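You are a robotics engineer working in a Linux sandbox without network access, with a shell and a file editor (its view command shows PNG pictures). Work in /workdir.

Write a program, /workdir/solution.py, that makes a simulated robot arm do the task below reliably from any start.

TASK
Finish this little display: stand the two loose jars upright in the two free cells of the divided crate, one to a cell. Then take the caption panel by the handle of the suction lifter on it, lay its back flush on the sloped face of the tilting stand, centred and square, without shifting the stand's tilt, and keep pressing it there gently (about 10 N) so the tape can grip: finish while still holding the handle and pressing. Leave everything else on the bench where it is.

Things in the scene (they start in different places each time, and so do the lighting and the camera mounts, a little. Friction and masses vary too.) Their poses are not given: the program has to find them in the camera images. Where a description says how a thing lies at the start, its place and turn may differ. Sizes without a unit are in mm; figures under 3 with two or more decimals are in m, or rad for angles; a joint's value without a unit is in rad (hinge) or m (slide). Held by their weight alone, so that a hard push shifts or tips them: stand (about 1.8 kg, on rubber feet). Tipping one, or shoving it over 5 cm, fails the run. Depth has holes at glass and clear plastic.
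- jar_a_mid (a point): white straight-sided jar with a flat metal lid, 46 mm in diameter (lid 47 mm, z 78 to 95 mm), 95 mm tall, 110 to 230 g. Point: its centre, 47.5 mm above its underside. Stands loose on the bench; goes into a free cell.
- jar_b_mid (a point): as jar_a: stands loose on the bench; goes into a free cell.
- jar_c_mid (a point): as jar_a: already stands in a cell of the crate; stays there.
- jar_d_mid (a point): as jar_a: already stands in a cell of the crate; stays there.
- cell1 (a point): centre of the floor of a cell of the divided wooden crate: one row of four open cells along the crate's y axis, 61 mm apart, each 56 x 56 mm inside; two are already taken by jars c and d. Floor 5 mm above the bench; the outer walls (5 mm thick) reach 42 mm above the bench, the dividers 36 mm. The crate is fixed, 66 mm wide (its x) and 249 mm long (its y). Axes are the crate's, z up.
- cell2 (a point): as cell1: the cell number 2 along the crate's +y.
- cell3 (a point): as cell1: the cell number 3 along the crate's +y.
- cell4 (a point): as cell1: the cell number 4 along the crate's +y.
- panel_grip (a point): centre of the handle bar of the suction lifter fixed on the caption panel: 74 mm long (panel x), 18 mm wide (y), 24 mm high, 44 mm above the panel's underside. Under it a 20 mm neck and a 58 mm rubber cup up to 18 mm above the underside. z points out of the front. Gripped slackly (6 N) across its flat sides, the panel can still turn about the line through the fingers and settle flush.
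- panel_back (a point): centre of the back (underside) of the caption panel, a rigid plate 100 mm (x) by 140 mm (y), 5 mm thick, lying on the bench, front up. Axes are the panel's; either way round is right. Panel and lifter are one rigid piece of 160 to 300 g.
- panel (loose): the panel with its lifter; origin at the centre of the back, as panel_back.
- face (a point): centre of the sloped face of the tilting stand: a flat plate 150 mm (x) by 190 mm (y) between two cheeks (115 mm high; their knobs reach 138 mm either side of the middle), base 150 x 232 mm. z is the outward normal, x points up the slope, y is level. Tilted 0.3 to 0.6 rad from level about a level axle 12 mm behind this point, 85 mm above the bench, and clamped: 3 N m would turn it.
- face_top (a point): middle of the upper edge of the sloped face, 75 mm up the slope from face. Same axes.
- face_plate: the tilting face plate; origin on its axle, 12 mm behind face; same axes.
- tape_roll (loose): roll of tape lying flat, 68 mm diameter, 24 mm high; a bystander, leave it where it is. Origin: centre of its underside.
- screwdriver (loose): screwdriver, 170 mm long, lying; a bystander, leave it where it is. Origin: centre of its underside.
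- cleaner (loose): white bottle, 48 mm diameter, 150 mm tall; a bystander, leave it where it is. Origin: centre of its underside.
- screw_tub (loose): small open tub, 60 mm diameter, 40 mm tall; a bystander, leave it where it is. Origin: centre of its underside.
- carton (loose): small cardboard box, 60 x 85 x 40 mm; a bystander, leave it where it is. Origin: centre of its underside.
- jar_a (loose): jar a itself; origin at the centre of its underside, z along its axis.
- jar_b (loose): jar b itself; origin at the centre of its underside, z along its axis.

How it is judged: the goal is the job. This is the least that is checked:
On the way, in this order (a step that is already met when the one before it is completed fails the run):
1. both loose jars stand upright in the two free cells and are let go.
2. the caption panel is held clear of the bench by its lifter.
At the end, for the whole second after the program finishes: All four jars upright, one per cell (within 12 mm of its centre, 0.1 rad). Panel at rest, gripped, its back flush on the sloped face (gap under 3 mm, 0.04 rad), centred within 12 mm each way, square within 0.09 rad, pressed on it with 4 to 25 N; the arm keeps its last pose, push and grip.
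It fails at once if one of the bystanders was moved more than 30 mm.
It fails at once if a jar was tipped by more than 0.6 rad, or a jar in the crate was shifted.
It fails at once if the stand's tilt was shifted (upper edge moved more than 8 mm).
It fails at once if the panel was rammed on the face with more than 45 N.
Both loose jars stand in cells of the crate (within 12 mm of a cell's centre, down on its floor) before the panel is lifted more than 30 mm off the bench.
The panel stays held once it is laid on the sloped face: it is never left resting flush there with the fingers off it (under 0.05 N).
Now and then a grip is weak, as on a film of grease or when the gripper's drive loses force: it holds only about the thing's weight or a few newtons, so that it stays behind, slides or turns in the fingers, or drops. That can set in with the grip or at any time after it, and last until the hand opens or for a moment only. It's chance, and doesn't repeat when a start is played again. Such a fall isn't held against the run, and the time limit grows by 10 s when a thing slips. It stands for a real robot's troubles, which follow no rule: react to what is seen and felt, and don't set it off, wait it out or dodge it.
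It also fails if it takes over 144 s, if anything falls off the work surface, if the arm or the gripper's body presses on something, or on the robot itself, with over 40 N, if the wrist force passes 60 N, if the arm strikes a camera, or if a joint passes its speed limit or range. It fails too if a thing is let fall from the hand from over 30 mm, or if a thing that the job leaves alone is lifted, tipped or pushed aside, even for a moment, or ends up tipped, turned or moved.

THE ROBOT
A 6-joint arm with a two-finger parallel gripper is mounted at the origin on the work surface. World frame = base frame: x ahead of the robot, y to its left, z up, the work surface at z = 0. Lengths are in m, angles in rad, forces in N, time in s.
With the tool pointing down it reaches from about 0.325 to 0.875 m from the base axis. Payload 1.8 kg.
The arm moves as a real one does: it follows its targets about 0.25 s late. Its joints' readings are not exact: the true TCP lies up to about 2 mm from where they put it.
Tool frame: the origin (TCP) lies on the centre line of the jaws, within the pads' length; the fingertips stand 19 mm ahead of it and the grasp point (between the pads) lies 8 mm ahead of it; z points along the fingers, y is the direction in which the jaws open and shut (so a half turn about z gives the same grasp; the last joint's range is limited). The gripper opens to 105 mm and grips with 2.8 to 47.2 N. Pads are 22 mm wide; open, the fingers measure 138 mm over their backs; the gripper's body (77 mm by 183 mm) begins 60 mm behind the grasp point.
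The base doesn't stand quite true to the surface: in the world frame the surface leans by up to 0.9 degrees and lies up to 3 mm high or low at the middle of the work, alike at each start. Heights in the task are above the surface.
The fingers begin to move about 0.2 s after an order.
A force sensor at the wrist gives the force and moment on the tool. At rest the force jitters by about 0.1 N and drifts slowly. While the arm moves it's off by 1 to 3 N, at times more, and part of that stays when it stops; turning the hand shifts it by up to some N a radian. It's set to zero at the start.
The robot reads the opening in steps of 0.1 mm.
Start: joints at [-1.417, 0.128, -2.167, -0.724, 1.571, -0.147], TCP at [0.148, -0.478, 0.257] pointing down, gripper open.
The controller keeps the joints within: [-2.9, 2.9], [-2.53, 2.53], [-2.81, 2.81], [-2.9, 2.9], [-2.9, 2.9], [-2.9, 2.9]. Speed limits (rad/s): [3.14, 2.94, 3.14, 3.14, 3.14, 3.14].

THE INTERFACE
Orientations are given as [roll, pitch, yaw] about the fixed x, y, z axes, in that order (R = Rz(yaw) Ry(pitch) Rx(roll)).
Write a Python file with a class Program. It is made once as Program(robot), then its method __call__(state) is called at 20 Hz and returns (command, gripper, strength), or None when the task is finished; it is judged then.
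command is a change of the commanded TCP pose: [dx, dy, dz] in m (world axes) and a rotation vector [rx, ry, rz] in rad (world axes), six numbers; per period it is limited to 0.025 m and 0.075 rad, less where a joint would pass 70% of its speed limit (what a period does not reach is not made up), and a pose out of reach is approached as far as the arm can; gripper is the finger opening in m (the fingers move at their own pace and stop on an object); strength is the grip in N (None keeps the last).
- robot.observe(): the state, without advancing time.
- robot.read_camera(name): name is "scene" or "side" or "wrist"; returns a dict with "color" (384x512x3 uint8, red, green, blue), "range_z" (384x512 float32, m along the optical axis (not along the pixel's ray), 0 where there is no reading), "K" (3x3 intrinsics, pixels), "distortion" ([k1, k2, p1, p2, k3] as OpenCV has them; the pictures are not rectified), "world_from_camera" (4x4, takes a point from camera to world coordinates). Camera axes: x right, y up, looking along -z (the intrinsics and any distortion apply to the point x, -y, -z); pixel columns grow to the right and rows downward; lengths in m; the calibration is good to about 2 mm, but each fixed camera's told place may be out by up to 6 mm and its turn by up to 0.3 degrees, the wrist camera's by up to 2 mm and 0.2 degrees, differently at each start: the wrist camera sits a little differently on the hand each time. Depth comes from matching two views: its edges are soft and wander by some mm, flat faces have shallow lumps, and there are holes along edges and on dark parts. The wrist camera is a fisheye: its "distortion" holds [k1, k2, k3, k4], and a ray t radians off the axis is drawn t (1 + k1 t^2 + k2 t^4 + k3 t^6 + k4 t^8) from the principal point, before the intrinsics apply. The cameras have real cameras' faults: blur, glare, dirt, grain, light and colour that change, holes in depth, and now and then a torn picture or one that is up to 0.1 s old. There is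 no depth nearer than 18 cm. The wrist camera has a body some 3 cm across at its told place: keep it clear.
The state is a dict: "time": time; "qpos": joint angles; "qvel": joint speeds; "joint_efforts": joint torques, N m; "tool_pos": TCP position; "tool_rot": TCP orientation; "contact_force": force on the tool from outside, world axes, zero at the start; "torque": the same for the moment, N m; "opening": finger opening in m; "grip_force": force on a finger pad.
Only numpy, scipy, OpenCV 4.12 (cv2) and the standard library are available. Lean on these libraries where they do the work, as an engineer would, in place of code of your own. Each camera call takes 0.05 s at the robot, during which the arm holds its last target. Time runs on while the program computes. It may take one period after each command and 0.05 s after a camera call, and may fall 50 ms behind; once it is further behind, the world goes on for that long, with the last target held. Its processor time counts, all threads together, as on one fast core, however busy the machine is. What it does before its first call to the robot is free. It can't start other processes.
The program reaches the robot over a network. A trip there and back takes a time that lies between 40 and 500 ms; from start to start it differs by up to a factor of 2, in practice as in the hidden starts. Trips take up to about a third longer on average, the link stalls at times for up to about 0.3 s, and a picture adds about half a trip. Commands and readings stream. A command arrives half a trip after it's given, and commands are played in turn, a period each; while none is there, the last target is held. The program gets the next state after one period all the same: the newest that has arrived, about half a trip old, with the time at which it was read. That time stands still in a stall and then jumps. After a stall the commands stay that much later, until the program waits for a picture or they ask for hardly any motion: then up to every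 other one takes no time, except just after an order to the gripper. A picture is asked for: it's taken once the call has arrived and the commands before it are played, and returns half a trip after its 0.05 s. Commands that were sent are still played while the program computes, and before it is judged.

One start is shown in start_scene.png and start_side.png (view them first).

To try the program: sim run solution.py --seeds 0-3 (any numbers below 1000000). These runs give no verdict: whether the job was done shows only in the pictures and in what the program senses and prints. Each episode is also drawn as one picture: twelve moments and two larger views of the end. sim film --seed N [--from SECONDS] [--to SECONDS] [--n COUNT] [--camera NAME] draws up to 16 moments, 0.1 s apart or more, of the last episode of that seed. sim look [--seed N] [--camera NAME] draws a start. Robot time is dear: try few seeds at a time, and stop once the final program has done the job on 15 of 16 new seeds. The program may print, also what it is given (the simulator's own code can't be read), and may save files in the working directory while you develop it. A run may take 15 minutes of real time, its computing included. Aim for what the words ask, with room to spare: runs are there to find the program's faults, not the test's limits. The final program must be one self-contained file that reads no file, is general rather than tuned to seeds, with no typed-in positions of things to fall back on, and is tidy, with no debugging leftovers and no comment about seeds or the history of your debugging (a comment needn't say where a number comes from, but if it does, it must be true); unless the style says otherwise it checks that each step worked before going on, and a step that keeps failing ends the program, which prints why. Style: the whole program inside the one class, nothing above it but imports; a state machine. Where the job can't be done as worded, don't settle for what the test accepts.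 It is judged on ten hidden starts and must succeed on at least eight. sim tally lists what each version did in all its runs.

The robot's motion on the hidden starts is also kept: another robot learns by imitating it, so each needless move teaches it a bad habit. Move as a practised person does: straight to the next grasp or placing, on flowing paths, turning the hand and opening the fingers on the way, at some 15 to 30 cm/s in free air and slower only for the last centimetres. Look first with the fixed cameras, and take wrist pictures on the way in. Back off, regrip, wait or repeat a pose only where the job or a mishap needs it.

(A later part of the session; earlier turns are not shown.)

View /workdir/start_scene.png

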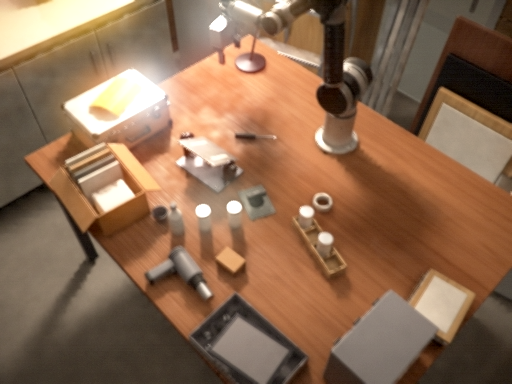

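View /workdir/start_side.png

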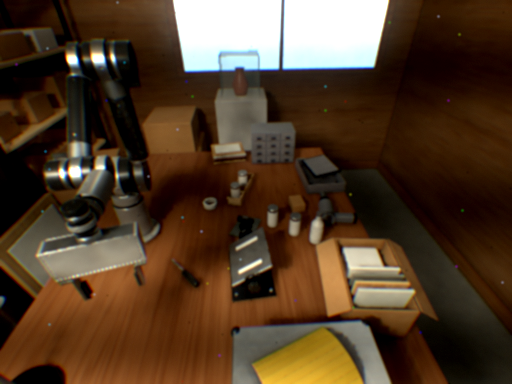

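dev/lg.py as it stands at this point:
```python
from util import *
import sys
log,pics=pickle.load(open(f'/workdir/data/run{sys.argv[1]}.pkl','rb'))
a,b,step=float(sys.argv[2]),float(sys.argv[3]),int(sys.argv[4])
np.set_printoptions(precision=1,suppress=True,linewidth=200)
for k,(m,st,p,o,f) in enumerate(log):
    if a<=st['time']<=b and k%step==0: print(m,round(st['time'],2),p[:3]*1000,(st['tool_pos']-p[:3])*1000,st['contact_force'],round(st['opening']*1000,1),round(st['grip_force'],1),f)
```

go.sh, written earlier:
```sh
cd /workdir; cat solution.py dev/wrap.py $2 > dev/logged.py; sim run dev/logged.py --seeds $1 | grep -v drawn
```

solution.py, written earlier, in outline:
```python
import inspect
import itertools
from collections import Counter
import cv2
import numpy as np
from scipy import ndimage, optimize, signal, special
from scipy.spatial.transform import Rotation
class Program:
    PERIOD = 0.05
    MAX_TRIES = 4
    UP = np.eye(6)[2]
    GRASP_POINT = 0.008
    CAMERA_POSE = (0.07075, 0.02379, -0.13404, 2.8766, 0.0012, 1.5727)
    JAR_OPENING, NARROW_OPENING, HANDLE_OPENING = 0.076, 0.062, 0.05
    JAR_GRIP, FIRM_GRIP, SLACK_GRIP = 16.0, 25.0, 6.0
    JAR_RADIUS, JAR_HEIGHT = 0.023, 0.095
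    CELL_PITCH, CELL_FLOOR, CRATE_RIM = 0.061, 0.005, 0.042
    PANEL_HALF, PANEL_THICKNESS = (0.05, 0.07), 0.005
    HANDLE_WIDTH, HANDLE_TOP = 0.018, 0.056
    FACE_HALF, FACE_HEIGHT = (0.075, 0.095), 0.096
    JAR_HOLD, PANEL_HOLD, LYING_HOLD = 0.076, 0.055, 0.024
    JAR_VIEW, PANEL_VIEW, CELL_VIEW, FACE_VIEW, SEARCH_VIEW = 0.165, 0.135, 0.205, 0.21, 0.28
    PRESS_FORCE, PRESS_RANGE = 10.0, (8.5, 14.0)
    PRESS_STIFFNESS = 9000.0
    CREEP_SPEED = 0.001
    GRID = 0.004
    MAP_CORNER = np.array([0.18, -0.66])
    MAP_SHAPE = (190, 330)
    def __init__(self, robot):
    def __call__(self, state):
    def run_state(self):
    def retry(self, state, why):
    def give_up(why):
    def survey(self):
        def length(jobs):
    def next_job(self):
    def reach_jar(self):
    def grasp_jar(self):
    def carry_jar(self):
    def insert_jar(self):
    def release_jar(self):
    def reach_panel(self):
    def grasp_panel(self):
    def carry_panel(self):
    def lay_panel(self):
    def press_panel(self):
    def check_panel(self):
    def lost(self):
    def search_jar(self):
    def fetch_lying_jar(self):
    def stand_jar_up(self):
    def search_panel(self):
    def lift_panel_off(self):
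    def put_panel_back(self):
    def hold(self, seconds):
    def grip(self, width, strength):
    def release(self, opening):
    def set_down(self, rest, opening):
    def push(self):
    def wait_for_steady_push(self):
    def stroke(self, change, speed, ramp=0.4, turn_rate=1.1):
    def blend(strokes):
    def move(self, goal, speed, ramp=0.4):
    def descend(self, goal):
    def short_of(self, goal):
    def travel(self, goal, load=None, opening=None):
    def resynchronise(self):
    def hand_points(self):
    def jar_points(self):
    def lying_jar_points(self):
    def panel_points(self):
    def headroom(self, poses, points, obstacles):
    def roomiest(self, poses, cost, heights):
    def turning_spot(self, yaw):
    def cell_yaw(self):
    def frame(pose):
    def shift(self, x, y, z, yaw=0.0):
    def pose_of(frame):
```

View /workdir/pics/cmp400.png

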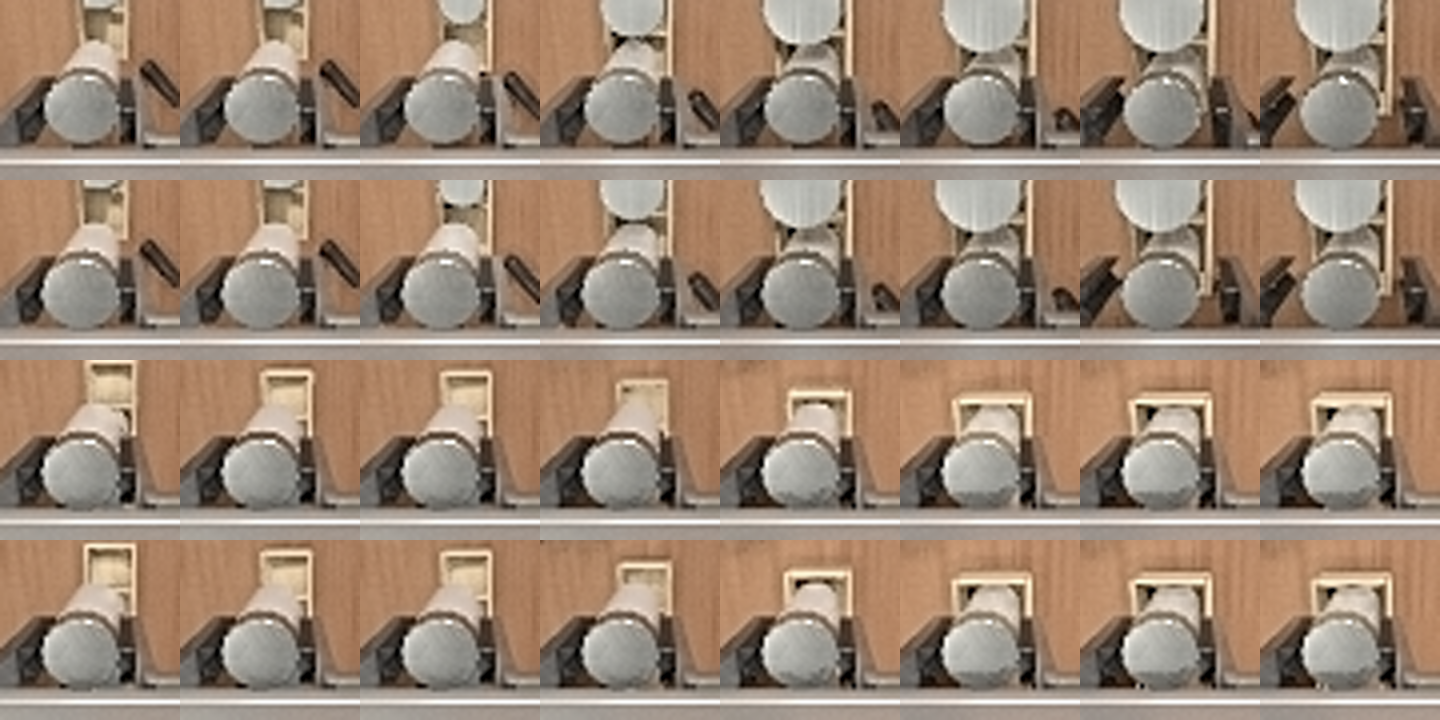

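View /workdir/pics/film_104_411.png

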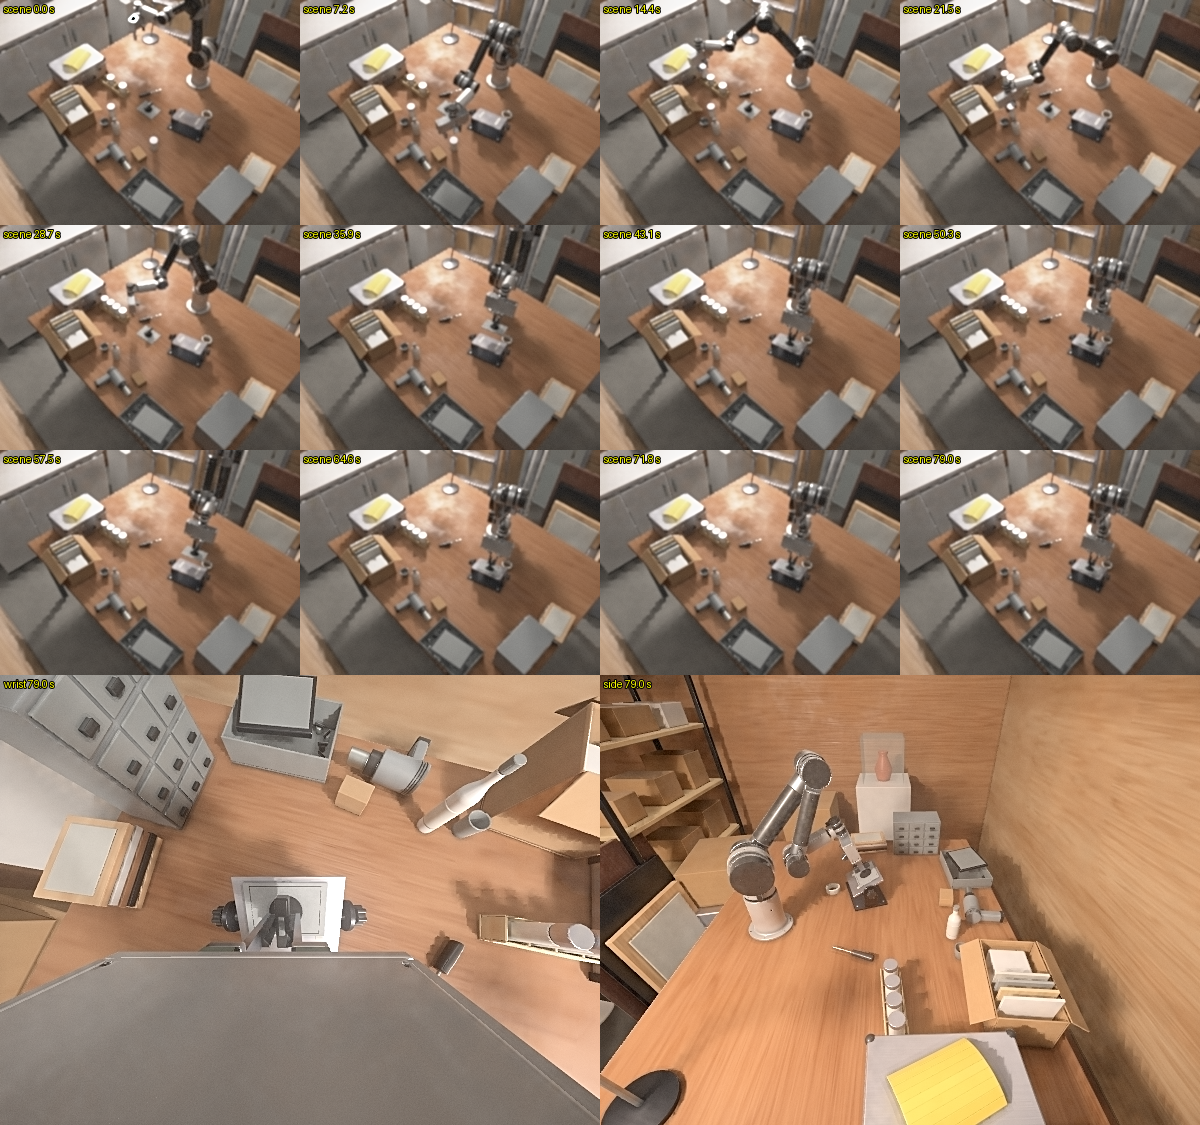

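```bash
cd /workdir && bash dev/go.sh 411; cat dev/wrap.py; cat dev/util.py; ls dev data
```

```text
seed 411: ran (78.95 s, 0.23 s of it while the program computed)
  peaks (forces smoothed over 0.04 s; joint_speed as a share of its limit): {'wrist_N': 9.35, 'joint_speed': 0.55}
  printed:
    44.6 s: the panel does not lie true on the face; trying again.
    55.5 s: the panel does not lie true on the face; trying again.
    66.3 s: the panel does not lie true on the face; trying again.
    Giving up: the panel does not lie true on the face.
    run 39 survey@0.0 reach_jar@0.0 grasp_jar@6.4 carry_jar@8.3 insert_jar@13.1 release_jar@15.2 reach_jar@15.9 grasp_jar@19.0 carry_jar@20.9 insert_jar@23.9 release_jar@26.0 reach_panel@26.7 grasp_panel@30.1 carry_panel@31.9 lay_panel@35.0 press_panel@42.5 check_panel@43.8 lift_panel_off@44.6 carry_panel@45.4 lay_panel@47.3 press_panel@53.7 check_panel@54.6 lift_panel_off@55.5 carry_panel@56.2 lay_panel@58.1 press_panel@64.6 check_panel@65.5 lift_panel_off@66.3 carry_panel@67.1 lay_panel@69.0 press_panel@75.4 check_panel@76.4 None@77.2
    crate [ 15.5   7.2 -36.6] | foot [-2.  -0.3 78.6] hold 78.6 | crate [-5.8 -0.3 61.8] | foot [-2.5 -0.6 78.6] hold 78.6 | face [ 5.9  1.1 -0.4  5.3 20.9  2.3] | carry_panel [-1.6  0.3 -3.4  4.1 -1.9  4.4] | check_panel [18.8  5.2 -1.  -0.4  5.6 -5.3] | face [ 0.2 -0.  -0.1 -0.1 -0.2  1.4] | carry_panel [-1.7  0.1 -3.5  4.1 -3.1  4.3] | check_panel [17.3  5.5 -1.  -1.2  4.2 -4.5] | face [-0.  -0.1  0.   0.1  0.3  1.1] | carry_panel [-1.7  0.2 -3.4  5.  -1.8  3.4] | check_panel [17.5  5.4 -1.  -0.4  3.6 -2.9] | face [ 0.1  0.  -0.  -0.2 -0.2 -2.8] | carry_panel [-1.6  0.3 -3.5  4.4 -2.4  2.9] | check_panel [17.2  5.3 -1.  -0.2  3.9 -3.2]
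    min grip share 1.00, max |q6| 2.00
1 run

import pickle, os, time as _t
_P=Program
FAULT=None
class _R:
    def __init__(s,r,o): s.r=r; s.o=o
    def read_camera(s,n):
        p=s.r.read_camera(n); s.o._pics.append((n,s.o.mode,s.o.now['time'],p,{k:getattr(s.o,k,None) for k in('bench','jar','cell','crate','panel','face','hand_on_panel','pose','jar_hold','height','jobs')})); return p
    def observe(s): return s.r.observe()
class Program(_P):
    def __init__(s,r):
        s._pics=[];s._log=[];s._m=None;s._out=[];s._fits=[]
        super().__init__(_R(r,s)); np.set_printoptions(precision=1,suppress=True,linewidth=200)
    def fit_crate(s,v):
        r=super().fit_crate(v); s._fits.append('crate '+str(None if r is None else (r-s.crate)*1000)); return r
    def fit_foot(s,v):
        r=super().fit_foot(v); s._fits.append('foot '+str(None if r is None else np.asarray(r)*1000)+' hold %.1f'%(s.jar_hold*1000)); return r
    def fit_plate(s,v,f,h,reach):
        r=super().fit_plate(v,f,h,reach); d=None if r is None else np.linalg.inv(f)@r
        if s.mode!='reach_panel' or r is None: s._fits.append(('face' if h==s.FACE_HALF else s.mode)+' '+str(None if r is None else np.r_[d[:3,3],Rotation.from_matrix(d[:3,:3]).as_rotvec()]*1000))
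        return r
    def __call__(s,st):
        try: r=super().__call__(st)
        except Exception:
            import traceback; print(traceback.format_exc()); r=None
        if r is not None and FAULT: r=FAULT(s,st,r)
        s._log.append((s.mode,st,s.pose.copy(),s.opening,s.strength))
        if s.mode!=s._m: s._m=s.mode; s._t0=st['time']; s._out.append(f"{s.mode}@{st['time']:.1f}")
        if r is None or (st['time']>138 and s._log):
            i=0
            while os.path.exists(f'/workdir/data/run{i}.pkl'): i+=1
            pickle.dump((s._log,s._pics),open(f'/workdir/data/run{i}.pkl','wb'))
            print('run',i,' '.join(s._out)); print(' | '.join(s._fits))
            ins=[l[1] for l in s._log if l[0]=='insert_jar']
            hold=[l[1]['grip_force']/l[4] for l in s._log if l[0] in('carry_jar','insert_jar','carry_panel','lay_panel','press_panel')]
            if hold: print('min grip share %.2f, max |q6| %.2f'%(min(hold),max(abs(l[1]['qpos'][5]) for l in s._log)))
            return None
        return r
import numpy as np, cv2, pickle
def load(i): return pickle.load(open(f'/workdir/data/cap{i}.pkl','rb'))
def cloud(c):
    h,w=c['range_z'].shape
    uv=np.stack(np.meshgrid(np.arange(w),np.arange(h)),-1).reshape(-1,1,2).astype(np.float64)
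    D=np.asarray(c['distortion'],float)
    n=(cv2.fisheye.undistortPoints(uv,c['K'],D) if len(D)==4 else cv2.undistortPoints(uv,c['K'],D)).reshape(h,w,2)
    z=c['range_z']
    p=np.stack([n[...,0]*z,-n[...,1]*z,-z],-1)
    T=c['world_from_camera']
    return p@T[:3,:3].T+T[:3,3], z>0
def hm(P,col,res=0.002,x0=0.1,x1=1.0,y0=-0.6,y1=0.6,zmax=0.16,r=1):
    H=np.zeros((int((x1-x0)/res),int((y1-y0)/res),3),np.uint8); C=H.copy()
    o=np.argsort(P[:,2]);P=P[o];col=col[o]
    m=(P[:,2]<0.25)&(P[:,2]>-0.03);P=P[m];col=col[m]
    cm=cv2.applyColorMap(np.clip((P[:,2]+0.01)/(zmax+.01)*255,0,255).astype(np.uint8)[:,None],cv2.COLORMAP_TURBO)[:,0]
    i=((P[:,0]-x0)/res).astype(int);j=((P[:,1]-y0)/res).astype(int)
    m=(i>=0)&(i<H.shape[0]-r)&(j>=0)&(j<H.shape[1]-r)
    I=np.stack([i[m]+a for a in range(r+1) for b in range(r+1)],1).ravel();J=np.stack([j[m]+b for a in range(r+1) for b in range(r+1)],1).ravel()
    H[I,J]=np.repeat(cm[m],(r+1)**2,0);C[I,J]=np.repeat(col[m][:,::-1],(r+1)**2,0)
    return H,C
data:
cap0.pkl
cap1.pkl
cap10.pkl
cap11.pkl
cap2.pkl
cap3.pkl
cap4.pkl
cap5.pkl
cap6.pkl
cap7.pkl
cap8.pkl
cap9.pkl
ex0.pkl
run0.pkl
run1.pkl
run10.pkl
run11.pkl
run12.pkl
run13.pkl
run14.pkl
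run15.pkl
run16.pkl
run17.pkl
run18.pkl
run19.pkl
run2.pkl
run20.pkl
run21.pkl
run22.pkl
run23.pkl
run24.pkl
run25.pkl
run26.pkl
run27.pkl
run28.pkl
run29.pkl
run3.pkl
run30.pkl
run31.pkl
run32.pkl
run33.pkl
run34.pkl
run35.pkl
run36.pkl
run37.pkl
run38.pkl
run39.pkl
run4.pkl
run5.pkl
run6.pkl
run7.pkl
run8.pkl
run9.pkl

dev:
cap.py
coarse.py
ed.py
ev.py
ev10.py
ev11.py
ev12.py
ev2.py
ev3.py
ev4.py
ev5.py
ev6.py
ev7.py
ev8.py
ev9.py
ex1.py
f_drop.py
f_drop2.py
f_jam.py
f_low.py
f_pdrop.py
f_pdrop2.py
f_pweak.py
f_pweak2.py
f_stay.py
f_tpl.py
go.sh
k.py
lg.py
logged.py
m.py
old.py
pl.py
util.py
v1.py
v10.py
v11.py
v2.py
v3.py
v4.py
v5.py
v6.py
v7.py
v8.py
v9.py
wrap.py
```

```bash
cd /workdir/dev && cat > c411.py <<'E'
import sys; sys.path.insert(0,'/workdir')
from util import *
from solution import Program
log,pics=pickle.load(open('/workdir/data/run39.pkl','rb'))
class R:
    def read_camera(s,n): return s.p
rows=[]
for n,m,t,p,S in pics:
    if n!='wrist' or m not in('carry_panel','check_panel') or t>47: continue
    r=R(); r.p=p; P=Program(r); P.bench=S['bench']; face=[x[4]['face'] for x in pics if x[1]=='check_panel'][0]
    pts=P.cloud(p); loc=P.within(face,pts)
    h=cv2.applyColorMap(np.nan_to_num(np.clip((loc[...,2]+0.01)/0.02*255,0,255)).astype(np.uint8),cv2.COLORMAP_TURBO); h[np.isnan(loc[...,2])]=0
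    c=p['color'][...,::-1].copy()
    a=np.hstack([cv2.resize(x[130:260,170:330],None,fx=4,fy=4,interpolation=cv2.INTER_NEAREST) for x in (c,h)])
    def proj(L):
        W=L@face[:3,:3].T+face[:3,3]; C=P.within(p['world_from_camera'],W)*[1,-1,-1]
        return cv2.fisheye.projectPoints(C[:,None],np.zeros(3),np.zeros(3),p['K'],np.array(p['distortion'],float))[0][:,0]
    for half,z in((P.FACE_HALF,0),(P.PANEL_HALF,0.005)):
        for u in proj(np.insert(P.outline(*half),2,z,axis=1)):
            for dx in (0,640): cv2.circle(a,(int((u[0]+.5-170)*4)+dx,int((u[1]+.5-130)*4)),1,(255,0,255),-1)
    rows.append(a)
cv2.imwrite('/workdir/pics/c411.png',np.vstack(rows))
E
python3 c411.py; python3 lg.py 39 35 44.6 5
```

View /workdir/pics/c411.png

```text
lay_panel 35.24 [289.1 190.8 224.2] [-6.6 -3.3  4.8] [-1.2 -4.5 -3. ] 17.9 25.0 25.0
lay_panel 35.49 [307.7 200.5 210.1] [-25.2 -12.9  18.9] [-1.1 -4.5 -2.9] 17.9 25.0 25.0
lay_panel 35.73 [323.3 208.  193.6] [-40.  -20.1  36. ] [-1.3 -4.5 -2.7] 17.9 25.0 25.0
lay_panel 35.99 [331.9 210.9 173.7] [-35.6 -15.5  57.3] [-1.1 -3.9 -2.4] 17.9 25.0 25.0
lay_panel 36.24 [337.  212.5 161.4] [-16.6  -3.1  60.9] [-0.2 -4.6 -3.2] 17.9 25.0 25.0
lay_panel 36.49 [339.7 213.4 154.7] [-4.6  3.9 48.3] [-0.9 -4.7 -3. ] 17.9 25.0 25.0
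lay_panel 36.73 [341.6 214.  150.2] [-3.   4.7 32.7] [-0.7 -4.5 -4.1] 17.9 25.0 25.0
lay_panel 36.98 [341.7 214.  149.9] [ 0.2  6.1 20.3] [-0.7 -4.2 -3.8] 17.9 25.0 25.0
lay_panel 37.24 [341.8 214.1 149.6] [ 8.4  9.7 16.4] [-0.8 -4.1 -3.9] 17.9 25.0 25.0
lay_panel 37.49 [341.9 214.1 149.4] [10.9 10.8 12.4] [-0.7 -4.1 -3.6] 17.9 25.0 25.0
lay_panel 37.74 [342.  214.1 149.2] [12.2 10.2 12.4] [-0.7 -4.3 -3.2] 17.9 25.0 25.0
lay_panel 37.98 [342.1 214.2 149. ] [12.6  9.8 12.2] [-0.8 -4.  -3.5] 17.9 25.0 25.0
lay_panel 38.24 [342.2 214.2 148.7] [12.5  9.9 12.1] [-0.6 -4.3 -3.4] 17.9 25.0 25.0
lay_panel 38.49 [342.3 214.2 148.5] [12.5  9.9 12.1] [-0.6 -4.3 -3.3] 17.9 25.0 25.0
lay_panel 38.74 [342.4 214.2 148.3] [12.5  9.9 12.1] [-0.7 -4.4 -3.3] 17.9 25.0 25.0
lay_panel 38.98 [342.5 214.3 148. ] [12.5  9.9 12.1] [-0.7 -4.3 -3.3] 17.9 25.0 25.0
lay_panel 39.23 [342.6 214.3 147.8] [12.5  9.9 12.1] [-0.7 -4.3 -3.4] 17.9 25.0 25.0
lay_panel 39.49 [342.7 214.3 147.6] [12.4 10.1 12.1] [-0.6 -4.3 -3.4] 17.9 25.0 25.0
lay_panel 39.74 [342.8 214.4 147.3] [12.4 10.1 12.1] [-0.7 -4.1 -3.3] 17.9 25.0 25.0
lay_panel 39.99 [342.8 214.4 147.1] [12.4 10.1 12.1] [-0.7 -4.4 -3.4] 17.9 25.0 25.0
lay_panel 40.24 [342.9 214.4 146.9] [12.4 10.1 12.1] [-0.7 -4.2 -3.2] 17.9 25.0 25.0
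lay_panel 40.49 [343.  214.5 146.7] [12.4 10.1 12.1] [-0.7 -4.4 -3.4] 17.9 25.0 25.0
lay_panel 40.73 [343.1 214.5 146.4] [12.4 10.1 12.1] [-0.7 -4.5 -3.2] 17.9 25.0 25.0
lay_panel 40.99 [343.2 214.5 146.2] [12.7  9.6 12.1] [-0.7 -4.3 -3.2] 17.9 25.0 25.0
lay_panel 41.23 [343.3 214.5 146. ] [12.7  9.6 12.1] [-0.7 -4.4 -3.1] 17.9 25.0 25.0
lay_panel 41.49 [343.4 214.6 145.7] [12.7  9.6 12.1] [-0.7 -4.4 -3.2] 17.9 25.0 25.0
lay_panel 41.73 [343.5 214.6 145.5] [12.7  9.7 12.1] [-0.8 -4.2 -3.2] 17.9 25.0 25.0
lay_panel 41.99 [343.6 214.6 145.3] [12.7  9.5 12.1] [-0.6 -4.4 -3.1] 17.9 25.0 25.0
lay_panel 42.24 [343.7 214.7 145.1] [12.7  9.5 12.1] [-1.1 -4.5 -2.9] 17.9 25.0 25.0
lay_panel 42.48 [343.8 214.7 144.8] [12.8  9.6 12.3] [-1.4 -4.8 -1.8] 17.9 25.0 25.0
press_panel 42.74 [343.8 214.7 144.8] [12.9  9.6 12.1] [-2.3 -5.2 -0.6] 17.9 25.0 25.0
press_panel 42.99 [343.8 214.7 144.8] [13.   9.7 11.9] [-3.2 -5.6  1. ] 17.9 25.0 25.0
press_panel 43.23 [343.8 214.7 144.8] [13.   9.7 11.8] [-4.5 -5.7  2.6] 17.9 25.0 25.0
press_panel 43.48 [343.8 214.7 144.8] [13.1  9.7 11.7] [-4.9 -6.   3.4] 17.9 25.0 25.0
press_panel 43.74 [343.8 214.7 144.8] [13.   9.7 11.7] [-5.2 -6.   3.8] 17.9 25.0 25.0
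```

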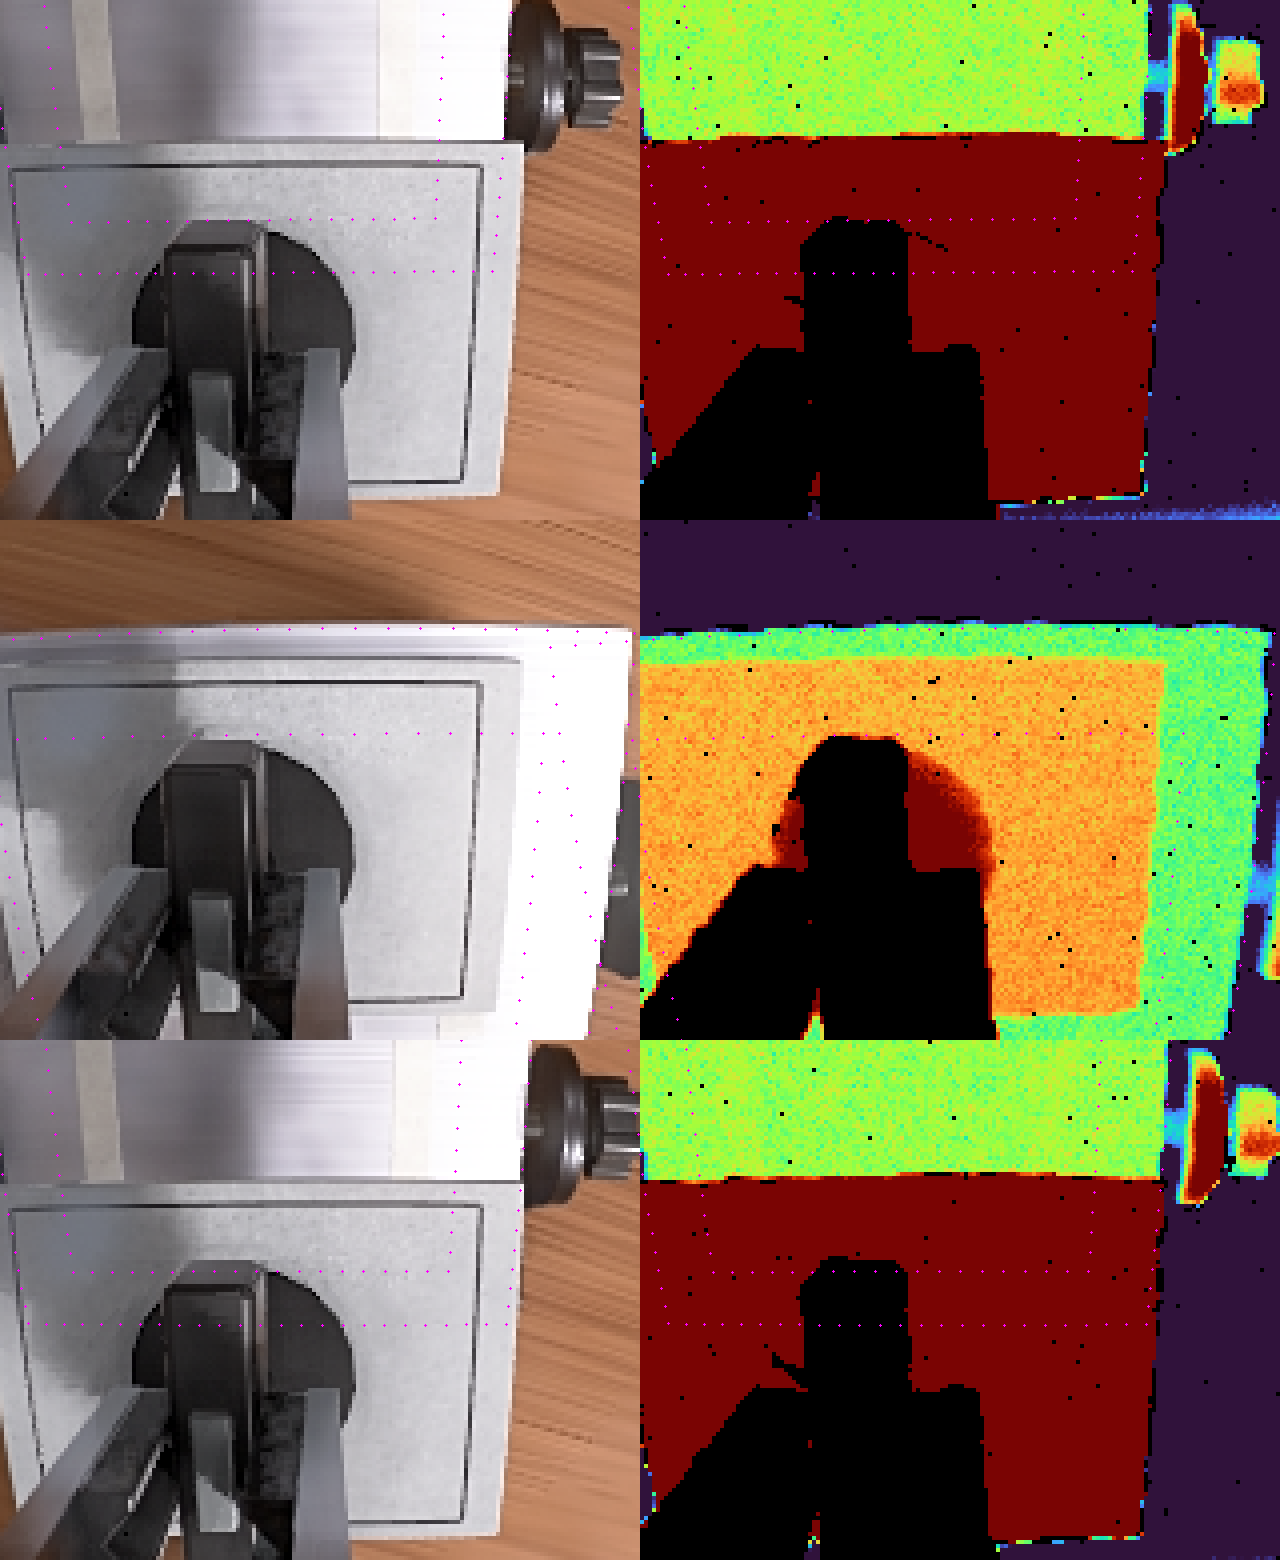

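```bash
cd /workdir/dev && cat k.py; python3 - <<'E'
import pickle,numpy as np
np.set_printoptions(precision=3,suppress=True,linewidth=200)
log,pics=pickle.load(open('/workdir/data/run39.pkl','rb'))
for k,(m,st,p,o,f) in enumerate(log):
    if (34.5<st['time']<38 or 45<st['time']<50) and k%3==0: print(m,round(st['time'],2),p,st['qpos'],st['qvel'])
print(log[-1][2],log[-1][1]['tool_pos'],log[-1][1]['tool_rot'])
E
```

```text
from ev import *
Q=[];T=[]
for i in range(15):
    log,_=run(i);q=np.array([l[1]['qpos'] for l in log]);print(i,(q.min(0)*100).round(),(q.max(0)*100).round(),(q[-1]*100).round())
    for l in log[::15]: Q.append(l[1]['qpos']);T.append(Program.frame(np.r_[l[1]['tool_pos'],l[1]['tool_rot']]))
Q=np.array(Q);T=np.array(T)
def res(p):
    w=T[:,:3,3]-p[0]*T[:,:3,2]-[0,0,p[1]]
    return np.linalg.norm(w,axis=1)-np.sqrt(p[2]+p[3]*np.cos(Q[:,2]))
r=optimize.least_squares(res,[.25,.2,.35,.3]);np.set_printoptions(precision=4);print(r.x,r.fun.std(),abs(r.fun).max())
for q in(2.81,2.7,2.6,.3): print(q,np.sqrt(r.x[2]+r.x[3]*np.cos(q)))
log,_=run(10)
for l in log[::4]:
    if 28.5<l[1]['time']<31: print(l[1]['qpos'],l[1]['tool_pos'])
lay_panel 35.09 [ 0.283  0.188  0.229  3.14  -0.211  0.295] [ 0.38  -0.133 -2.809 -1.312  1.552  0.083] [ 0.     0.004  0.001 -0.002 -0.     0.   ]
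lay_panel 35.24 [ 0.289  0.191  0.224  3.141 -0.241  0.295] [ 0.38  -0.133 -2.809 -1.312  1.552  0.083] [ 0.002  0.001 -0.    -0.001 -0.001 -0.   ]
lay_panel 35.38 [ 0.3    0.196  0.216  3.142 -0.297  0.294] [ 0.38  -0.133 -2.809 -1.312  1.552  0.083] [ 0.001 -0.     0.001 -0.     0.001 -0.001]
lay_panel 35.53 [ 0.311  0.202  0.207  3.143 -0.355  0.294] [ 0.38  -0.132 -2.809 -1.312  1.552  0.083] [-0.     0.001 -0.001  0.001 -0.001  0.001]
lay_panel 35.68 [ 0.321  0.207  0.197  3.143 -0.395  0.293] [ 0.38  -0.132 -2.809 -1.314  1.552  0.083] [ 0.003  0.024 -0.001 -0.068 -0.002 -0.001]
lay_panel 35.83 [ 0.327  0.209  0.186  3.144 -0.405  0.293] [ 0.382 -0.114 -2.809 -1.345  1.55   0.085] [ 0.029  0.267 -0.    -0.41  -0.018  0.029]
lay_panel 35.99 [ 0.332  0.211  0.174  3.144 -0.405  0.293] [ 0.39  -0.035 -2.809 -1.456  1.545  0.093] [ 0.063  0.73   0.001 -0.989 -0.042  0.058]
lay_panel 36.14 [ 0.336  0.212  0.165  3.144 -0.405  0.293] [ 0.4    0.099 -2.809 -1.633  1.538  0.102] [ 0.071  1.019 -0.    -1.318 -0.055  0.059]
lay_panel 36.29 [ 0.338  0.213  0.16   3.144 -0.405  0.293] [ 0.409  0.258 -2.809 -1.834  1.53   0.109] [ 0.046  1.052 -0.    -1.297 -0.043  0.034]
lay_panel 36.44 [ 0.339  0.213  0.156  3.144 -0.405  0.293] [ 0.414  0.402 -2.809 -2.003  1.525  0.112] [ 0.014  0.835 -0.    -0.929 -0.02   0.008]
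lay_panel 36.59 [ 0.341  0.214  0.152  3.144 -0.405  0.293] [ 0.415  0.509 -2.809 -2.117  1.524  0.112] [ 0.001  0.619  0.    -0.622 -0.004 -0.   ]
lay_panel 36.73 [ 0.342  0.214  0.15   3.144 -0.405  0.293] [ 0.414  0.587 -2.809 -2.191  1.524  0.112] [-0.001  0.475  0.001 -0.418  0.001 -0.   ]
lay_panel 36.89 [ 0.342  0.214  0.15   3.144 -0.405  0.293] [ 0.415  0.646 -2.808 -2.241  1.524  0.112] [ 0.001  0.282  0.039 -0.234  0.     0.   ]
lay_panel 37.04 [ 0.342  0.214  0.15   3.144 -0.405  0.293] [ 0.414  0.679 -2.792 -2.27   1.524  0.112] [-0.     0.171  0.113 -0.157  0.    -0.   ]
lay_panel 37.18 [ 0.342  0.214  0.15   3.144 -0.405  0.293] [ 0.414  0.701 -2.779 -2.289  1.524  0.111] [ 0.     0.155  0.073 -0.119 -0.001 -0.009]
lay_panel 37.33 [ 0.342  0.214  0.15   3.144 -0.405  0.293] [ 0.414  0.722 -2.771 -2.304  1.524  0.109] [-0.     0.115  0.043 -0.079 -0.    -0.006]
lay_panel 37.49 [ 0.342  0.214  0.149  3.144 -0.405  0.293] [ 0.414  0.734 -2.766 -2.312  1.524  0.109] [-0.     0.038  0.017 -0.03  -0.    -0.002]
lay_panel 37.64 [ 0.342  0.214  0.149  3.144 -0.405  0.293] [ 0.413  0.737 -2.765 -2.315  1.524  0.109] [-0.019  0.01   0.006 -0.013 -0.002 -0.001]
lay_panel 37.79 [ 0.342  0.214  0.149  3.144 -0.405  0.293] [ 0.411  0.738 -2.764 -2.316  1.524  0.108] [-0.008  0.009  0.004 -0.003  0.    -0.   ]
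lay_panel 37.93 [ 0.342  0.214  0.149  3.144 -0.405  0.293] [ 0.411  0.74  -2.764 -2.317  1.524  0.108] [-0.003  0.007  0.002 -0.003 -0.001  0.   ]
lift_panel_off 45.15 [ 0.343  0.22   0.191  3.139 -0.388  0.293] [ 0.409  0.766 -2.756 -2.336  1.525  0.108] [-0.    -0.    -0.    -0.    -0.    -0.001]
lift_panel_off 45.29 [ 0.342  0.22   0.193  3.139 -0.388  0.293] [ 0.409  0.766 -2.756 -2.336  1.525  0.107] [ 0.001 -0.    -0.    -0.001 -0.001  0.   ]
carry_panel 45.45 [ 0.34   0.218  0.2    3.139 -0.382  0.293] [ 0.409  0.757 -2.755 -2.326  1.525  0.107] [ 0.    -0.194 -0.001  0.236 -0.004 -0.   ]
carry_panel 45.6 [ 0.324  0.21   0.214  3.14  -0.334  0.294] [ 0.409  0.704 -2.767 -2.286  1.525  0.109] [ 0.001 -0.459 -0.103  0.321  0.     0.009]
carry_panel 45.74 [ 0.298  0.196  0.216  3.141 -0.257  0.296] [ 0.411  0.636 -2.781 -2.235  1.525  0.11 ] [ 0.014 -0.467 -0.084  0.351  0.     0.008]
carry_panel 45.9 [ 0.282  0.187  0.216  3.142 -0.21   0.298] [ 0.412  0.577 -2.791 -2.191  1.525  0.111] [ 0.007 -0.254 -0.053  0.207 -0.     0.007]
carry_panel 46.05 [ 0.28   0.186  0.216  3.142 -0.203  0.298] [ 0.413  0.548 -2.797 -2.158  1.525  0.112] [ 0.001 -0.24  -0.032  0.344 -0.001 -0.001]
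carry_panel 46.2 [ 0.28   0.186  0.216  3.142 -0.203  0.298] [ 0.413  0.468 -2.802 -2.054  1.525  0.112] [-0.    -0.896 -0.04   1.119 -0.001  0.001]
carry_panel 46.35 [ 0.28   0.186  0.216  3.142 -0.203  0.298] [ 0.413  0.288 -2.807 -1.834  1.531  0.107] [-0.026 -1.376 -0.016  1.681  0.067 -0.057]
carry_panel 46.5 [ 0.28   0.186  0.216  3.142 -0.203  0.298] [ 0.405  0.094 -2.808 -1.594  1.541  0.097] [-0.064 -1.101 -0.009  1.374  0.056 -0.062]
lay_panel 47.39 [ 0.289  0.191  0.22   3.141 -0.209  0.298] [ 0.383 -0.07  -2.809 -1.367  1.553  0.083] [-0.001 -0.004 -0.     0.001  0.001 -0.002]
lay_panel 47.55 [ 0.296  0.195  0.213  3.141 -0.247  0.298] [ 0.382 -0.07  -2.809 -1.367  1.553  0.082] [ 0.    -0.001  0.001  0.     0.    -0.001]
lay_panel 47.7 [ 0.307  0.2    0.204  3.142 -0.302  0.297] [ 0.382 -0.071 -2.809 -1.367  1.553  0.082] [-0.    -0.001 -0.    -0.002  0.    -0.   ]
lay_panel 47.84 [ 0.318  0.205  0.195  3.142 -0.357  0.296] [ 0.382 -0.071 -2.809 -1.367  1.553  0.082] [ 0.    -0.    -0.001 -0.001 -0.001  0.   ]
lay_panel 47.99 [ 0.327  0.209  0.184  3.143 -0.395  0.295] [ 0.382 -0.071 -2.809 -1.367  1.553  0.082] [-0.     0.003 -0.    -0.003 -0.001  0.   ]
lay_panel 48.15 [ 0.333  0.211  0.173  3.143 -0.404  0.295] [ 0.382 -0.041 -2.809 -1.42   1.553  0.082] [ 0.     0.427  0.    -0.613  0.     0.001]
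lay_panel 48.29 [ 0.336  0.212  0.164  3.143 -0.404  0.295] [ 0.383  0.05  -2.809 -1.543  1.55   0.089] [ 0.032  0.833  0.    -1.087 -0.041  0.053]
lay_panel 48.45 [ 0.338  0.213  0.159  3.143 -0.404  0.295] [ 0.391  0.203 -2.809 -1.739  1.542  0.097] [ 0.051  1.058  0.001 -1.355 -0.05   0.046]
lay_panel 48.59 [ 0.34   0.214  0.155  3.143 -0.404  0.295] [ 0.397  0.356 -2.809 -1.932  1.535  0.102] [ 0.034  1.057  0.    -1.291 -0.04   0.025]
lay_panel 48.74 [ 0.341  0.214  0.151  3.143 -0.404  0.295] [ 0.4    0.498 -2.809 -2.097  1.531  0.104] [ 0.009  0.813 -0.    -0.88  -0.019  0.006]
lay_panel 48.89 [ 0.342  0.214  0.15   3.143 -0.404  0.295] [ 0.401  0.598 -2.809 -2.199  1.529  0.105] [-0.001  0.523  0.    -0.503 -0.003 -0.002]
lay_panel 49.04 [ 0.342  0.214  0.15   3.143 -0.404  0.295] [ 0.401  0.658 -2.809 -2.255  1.529  0.105] [-0.001  0.299 -0.    -0.269 -0.    -0.   ]
lay_panel 49.19 [ 0.342  0.214  0.15   3.143 -0.404  0.295] [ 0.402  0.694 -2.797 -2.289  1.527  0.105] [ 0.027  0.2    0.126 -0.186 -0.006 -0.   ]
lay_panel 49.35 [ 0.342  0.214  0.15   3.143 -0.404  0.295] [ 0.406  0.723 -2.781 -2.312  1.526  0.105] [ 0.022  0.162  0.075 -0.118 -0.004  0.001]
lay_panel 49.5 [ 0.342  0.214  0.15   3.143 -0.404  0.295] [ 0.408  0.742 -2.773 -2.326  1.526  0.106] [ 0.008  0.092  0.04  -0.063 -0.002  0.001]
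lay_panel 49.65 [ 0.342  0.214  0.149  3.143 -0.404  0.295] [ 0.409  0.75  -2.769 -2.332  1.526  0.106] [ 0.003  0.024  0.014 -0.023 -0.001  0.001]
lay_panel 49.8 [ 0.342  0.214  0.149  3.143 -0.404  0.295] [ 0.409  0.753 -2.767 -2.335  1.526  0.106] [ 0.001  0.009  0.006 -0.01  -0.001 -0.   ]
lay_panel 49.95 [ 0.342  0.214  0.149  3.143 -0.404  0.295] [ 0.409  0.754 -2.767 -2.336  1.526  0.106] [ 0.     0.01   0.003 -0.004 -0.     0.   ]
[ 0.356  0.224  0.156  3.14  -0.39   0.295] [0.356 0.224 0.156] [ 3.14  -0.39   0.295]
```

```bash
cd /workdir/dev && cat > k2.py <<'E'
import sys; sys.path.insert(0,'/workdir')
import pickle,numpy as np
from scipy import optimize
from solution import Program
np.set_printoptions(precision=3,suppress=True,linewidth=200)
Q=[];T=[];seen=set()
for i in range(40):
    log,pics=pickle.load(open(f'/workdir/data/run{i}.pkl','rb'))
    for l in log[::10]: Q.append(l[1]['qpos']);T.append(Program.frame(np.r_[l[1]['tool_pos'],l[1]['tool_rot']]))
    lay=np.array([l[1]['qpos'] for l in log if l[0]=='lay_panel'])
    f=pics[-1][4]['face']
    if f is None or not len(lay): continue
    p=Program.pose_of(f); key=tuple((p[:2]*50).round())
    print(i,'r %.3f pitch %.2f yaw-az %.2f'%(np.hypot(*p[:2]),p[4],p[5]-np.arctan2(p[1],p[0])),'elbow hover %.2f min %.2f end %.2f'%(lay[0,2],lay[:,2].min(),lay[-1,2]),'all min %.2f'%min(l[1]['qpos'][2] for l in log if l[0] not in('lay_panel','carry_panel','press_panel','check_panel',None,'lift_panel_off')), 'qvel %.2f'%max(abs(l[1]['qvel']).max() for l in log if l[0]=='lay_panel'))
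Q=np.array(Q);T=np.array(T)
def res(p):
    w=T[:,:3,3]-p[0]*T[:,:3,2]-[0,0,p[1]]
    return np.linalg.norm(w,axis=1)-np.sqrt(p[2]+p[3]*np.cos(Q[:,2]))
r=optimize.least_squares(res,[.25,.2,.35,.3]);print(r.x,r.fun.std(),abs(r.fun).max(), 'near',abs(r.fun[Q[:,2]<-2.65]).max())
for q in(2.81,2.78,2.75,2.7,2.6,2.5): print(q,np.sqrt(r.x[2]+r.x[3]*np.cos(q)))
E
python3 k2.py
```

```text
0 r 0.630 pitch -0.59 yaw-az 0.68 elbow hover -2.41 min -2.41 end -2.18 all min -2.39 qvel 0.34
1 r 0.589 pitch -0.33 yaw-az -1.03 elbow hover -2.21 min -2.21 end -2.15 all min -2.38 qvel 0.32
2 r 0.546 pitch -0.31 yaw-az -0.73 elbow hover -2.32 min -2.45 end -2.34 all min -2.54 qvel 0.69
3 r 0.547 pitch -0.47 yaw-az 0.25 elbow hover -2.76 min -2.76 end -2.46 all min -2.58 qvel 0.48
4 r 0.532 pitch -0.51 yaw-az 0.39 elbow hover -2.77 min -2.77 end -2.51 all min -2.58 qvel 0.42
5 r 0.568 pitch -0.34 yaw-az 0.47 elbow hover -2.53 min -2.53 end -2.32 all min -2.34 qvel 0.39
6 r 0.638 pitch -0.60 yaw-az -0.83 elbow hover -2.29 min -2.29 end -2.09 all min -2.48 qvel 0.30
7 r 0.636 pitch -0.44 yaw-az -0.55 elbow hover -2.36 min -2.36 end -2.12 all min -2.38 qvel 0.39
8 r 0.570 pitch -0.45 yaw-az 0.57 elbow hover -2.50 min -2.50 end -2.35 all min -2.57 qvel 0.44
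9 r 0.552 pitch -0.60 yaw-az 0.79 elbow hover -2.58 min -2.58 end -2.41 all min -2.56 qvel 0.41
10 r 0.485 pitch -0.44 yaw-az -0.24 elbow hover -2.81 min -2.81 end -2.56 all min -2.50 qvel 0.42
11 r 0.516 pitch -0.49 yaw-az 0.55 elbow hover -2.74 min -2.74 end -2.54 all min -2.25 qvel 0.42
12 r 0.612 pitch -0.60 yaw-az -0.87 elbow hover -2.34 min -2.34 end -2.17 all min -2.52 qvel 0.28
13 r 0.552 pitch -0.56 yaw-az -0.75 elbow hover -2.57 min -2.57 end -2.38 all min -2.40 qvel 0.32
14 r 0.620 pitch -0.48 yaw-az -0.26 elbow hover -2.49 min -2.49 end -2.21 all min -2.50 qvel 0.47
15 r 0.485 pitch -0.44 yaw-az -0.24 elbow hover -2.70 min -2.71 end -2.63 all min -2.50 qvel 1.61
17 r 0.546 pitch -0.31 yaw-az 0.56 elbow hover -2.41 min -2.41 end -2.36 all min -2.26 qvel 0.73
23 r 0.644 pitch -0.34 yaw-az -0.62 elbow hover -2.11 min -2.11 end -2.04 all min -2.37 qvel 0.66
25 r 0.642 pitch -0.58 yaw-az -0.72 elbow hover -2.19 min -2.19 end -2.10 all min -2.65 qvel 1.06
26 r 0.557 pitch -0.51 yaw-az 0.52 elbow hover -2.45 min -2.48 end -2.42 all min -2.42 qvel 1.27
27 r 0.528 pitch -0.47 yaw-az -0.33 elbow hover -2.62 min -2.62 end -2.49 all min -2.50 qvel 1.31
28 r 0.485 pitch -0.45 yaw-az 0.39 elbow hover -2.67 min -2.70 end -2.64 all min -2.41 qvel 1.43
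29 r 0.554 pitch -0.55 yaw-az -0.65 elbow hover -2.48 min -2.49 end -2.39 all min -2.28 qvel 1.29
30 r 0.658 pitch -0.49 yaw-az -0.90 elbow hover -2.05 min -2.05 end -1.99 all min -2.43 qvel 0.81
31 r 0.598 pitch -0.36 yaw-az 0.45 elbow hover -2.29 min -2.29 end -2.23 all min -2.42 qvel 0.82
32 r 0.530 pitch -0.43 yaw-az -0.66 elbow hover -2.50 min -2.50 end -2.44 all min -2.47 qvel 1.06
33 r 0.491 pitch -0.60 yaw-az 0.23 elbow hover -2.74 min -2.79 end -2.67 all min -2.74 qvel 1.97
34 r 0.491 pitch -0.60 yaw-az 0.22 elbow hover -2.74 min -2.78 end -2.65 all min -2.50 qvel 1.38
35 r 0.616 pitch -0.49 yaw-az 0.73 elbow hover -2.22 min -2.22 end -2.19 all min -2.49 qvel 0.60
36 r 0.657 pitch -0.37 yaw-az 0.54 elbow hover -2.11 min -2.11 end -2.03 all min -2.42 qvel 0.54
37 r 0.616 pitch -0.49 yaw-az 0.73 elbow hover -2.22 min -2.22 end -2.19 all min -2.49 qvel 0.61
38 r 0.433 pitch -0.48 yaw-az -0.64 elbow hover -2.77 min -2.81 end -2.74 all min -2.44 qvel 1.39
39 r 0.424 pitch -0.41 yaw-az -0.25 elbow hover -2.81 min -2.81 end -2.76 all min -2.45 qvel 1.38
[0.159 0.197 0.524 0.399] 0.007553603298333461 0.03485227295649451 near 0.02976716408227953
2.81 0.3831082594491414
2.78 0.3883805992618758
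2.75 0.3940089125093474
2.7 0.4041261842012204
2.6 0.42679191712909614
2.5 0.4521085621017496
```

```bash
cd /workdir && python3 - <<'E'
import cv2,numpy as np,glob,os
tiles=[]
for s in range(400,416):
    fs=sorted(glob.glob(f'pics/film_*_{s}.png'),key=os.path.getmtime)
    im=cv2.imread(fs[0])
    a=cv2.resize(im[805:975,170:410],(240,170)); b=cv2.resize(im[805:1075,780:1110],(208,170))
    t=np.hstack([a,b]); cv2.putText(t,str(s),(4,16),0,.55,(0,255,255),2); tiles.append(t)
cv2.imwrite('pics/ends400.png',np.vstack([np.hstack(tiles[i:i+4]) for i in range(0,16,4)]))
E
python3 -c "import ast;t=ast.parse(open('/workdir/solution.py').read());print([type(n).__name__ for n in t.body])"; grep -n -i -e seed -e 'open(' -e debug solution.py; sim tally | grep "as it stands"
```

View /workdir/pics/ends400.png

```text
['Import', 'Import', 'ImportFrom', 'Import', 'Import', 'ImportFrom', 'ImportFrom', 'ClassDef']
version 26, solution.py as it stands: 16 runs, on seeds 400-415; peak wrist force 33 N, highest fall 2 mm, largest shift of a thing to be left alone 0 mm
```

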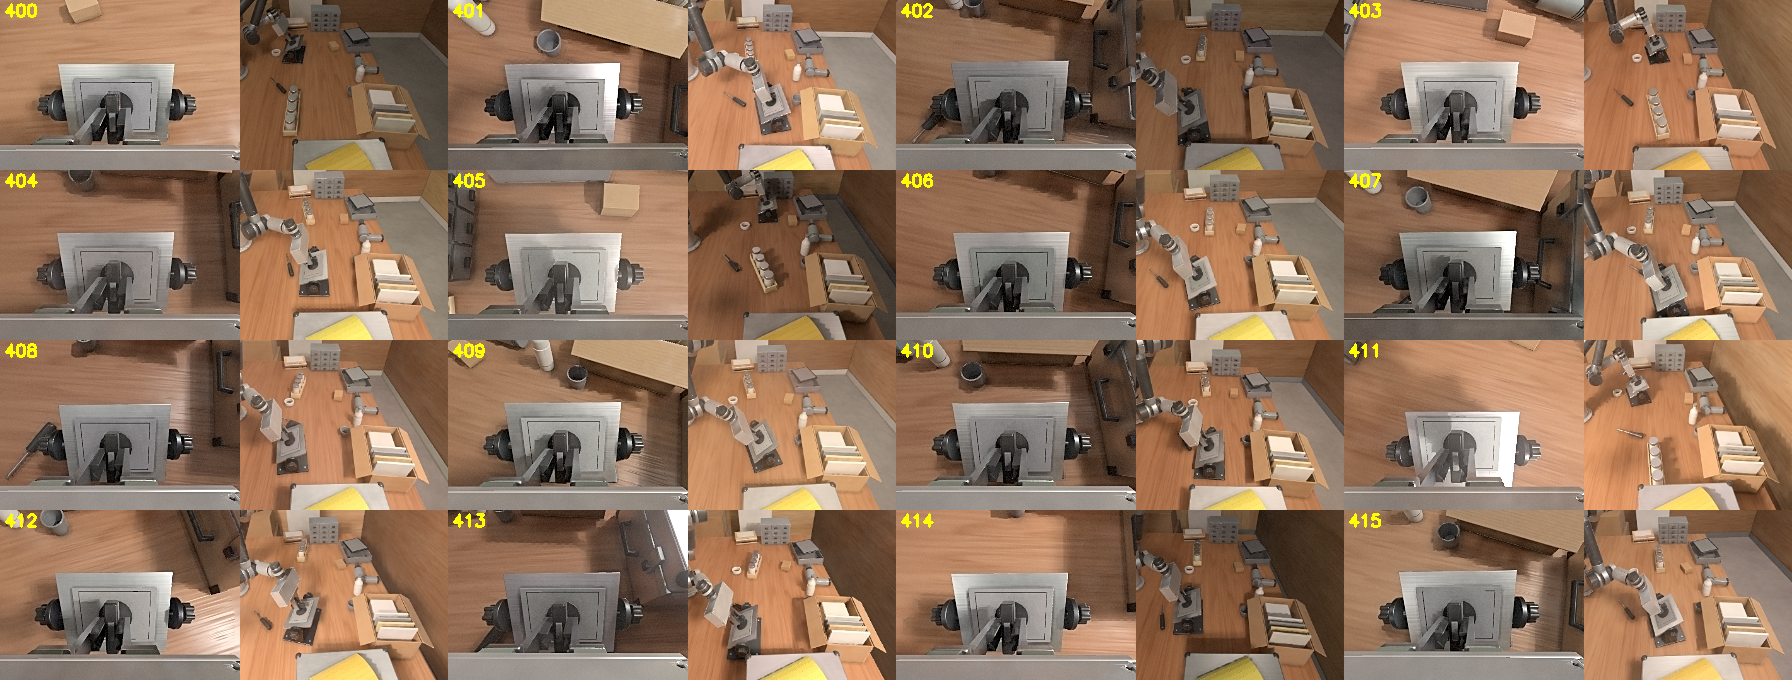

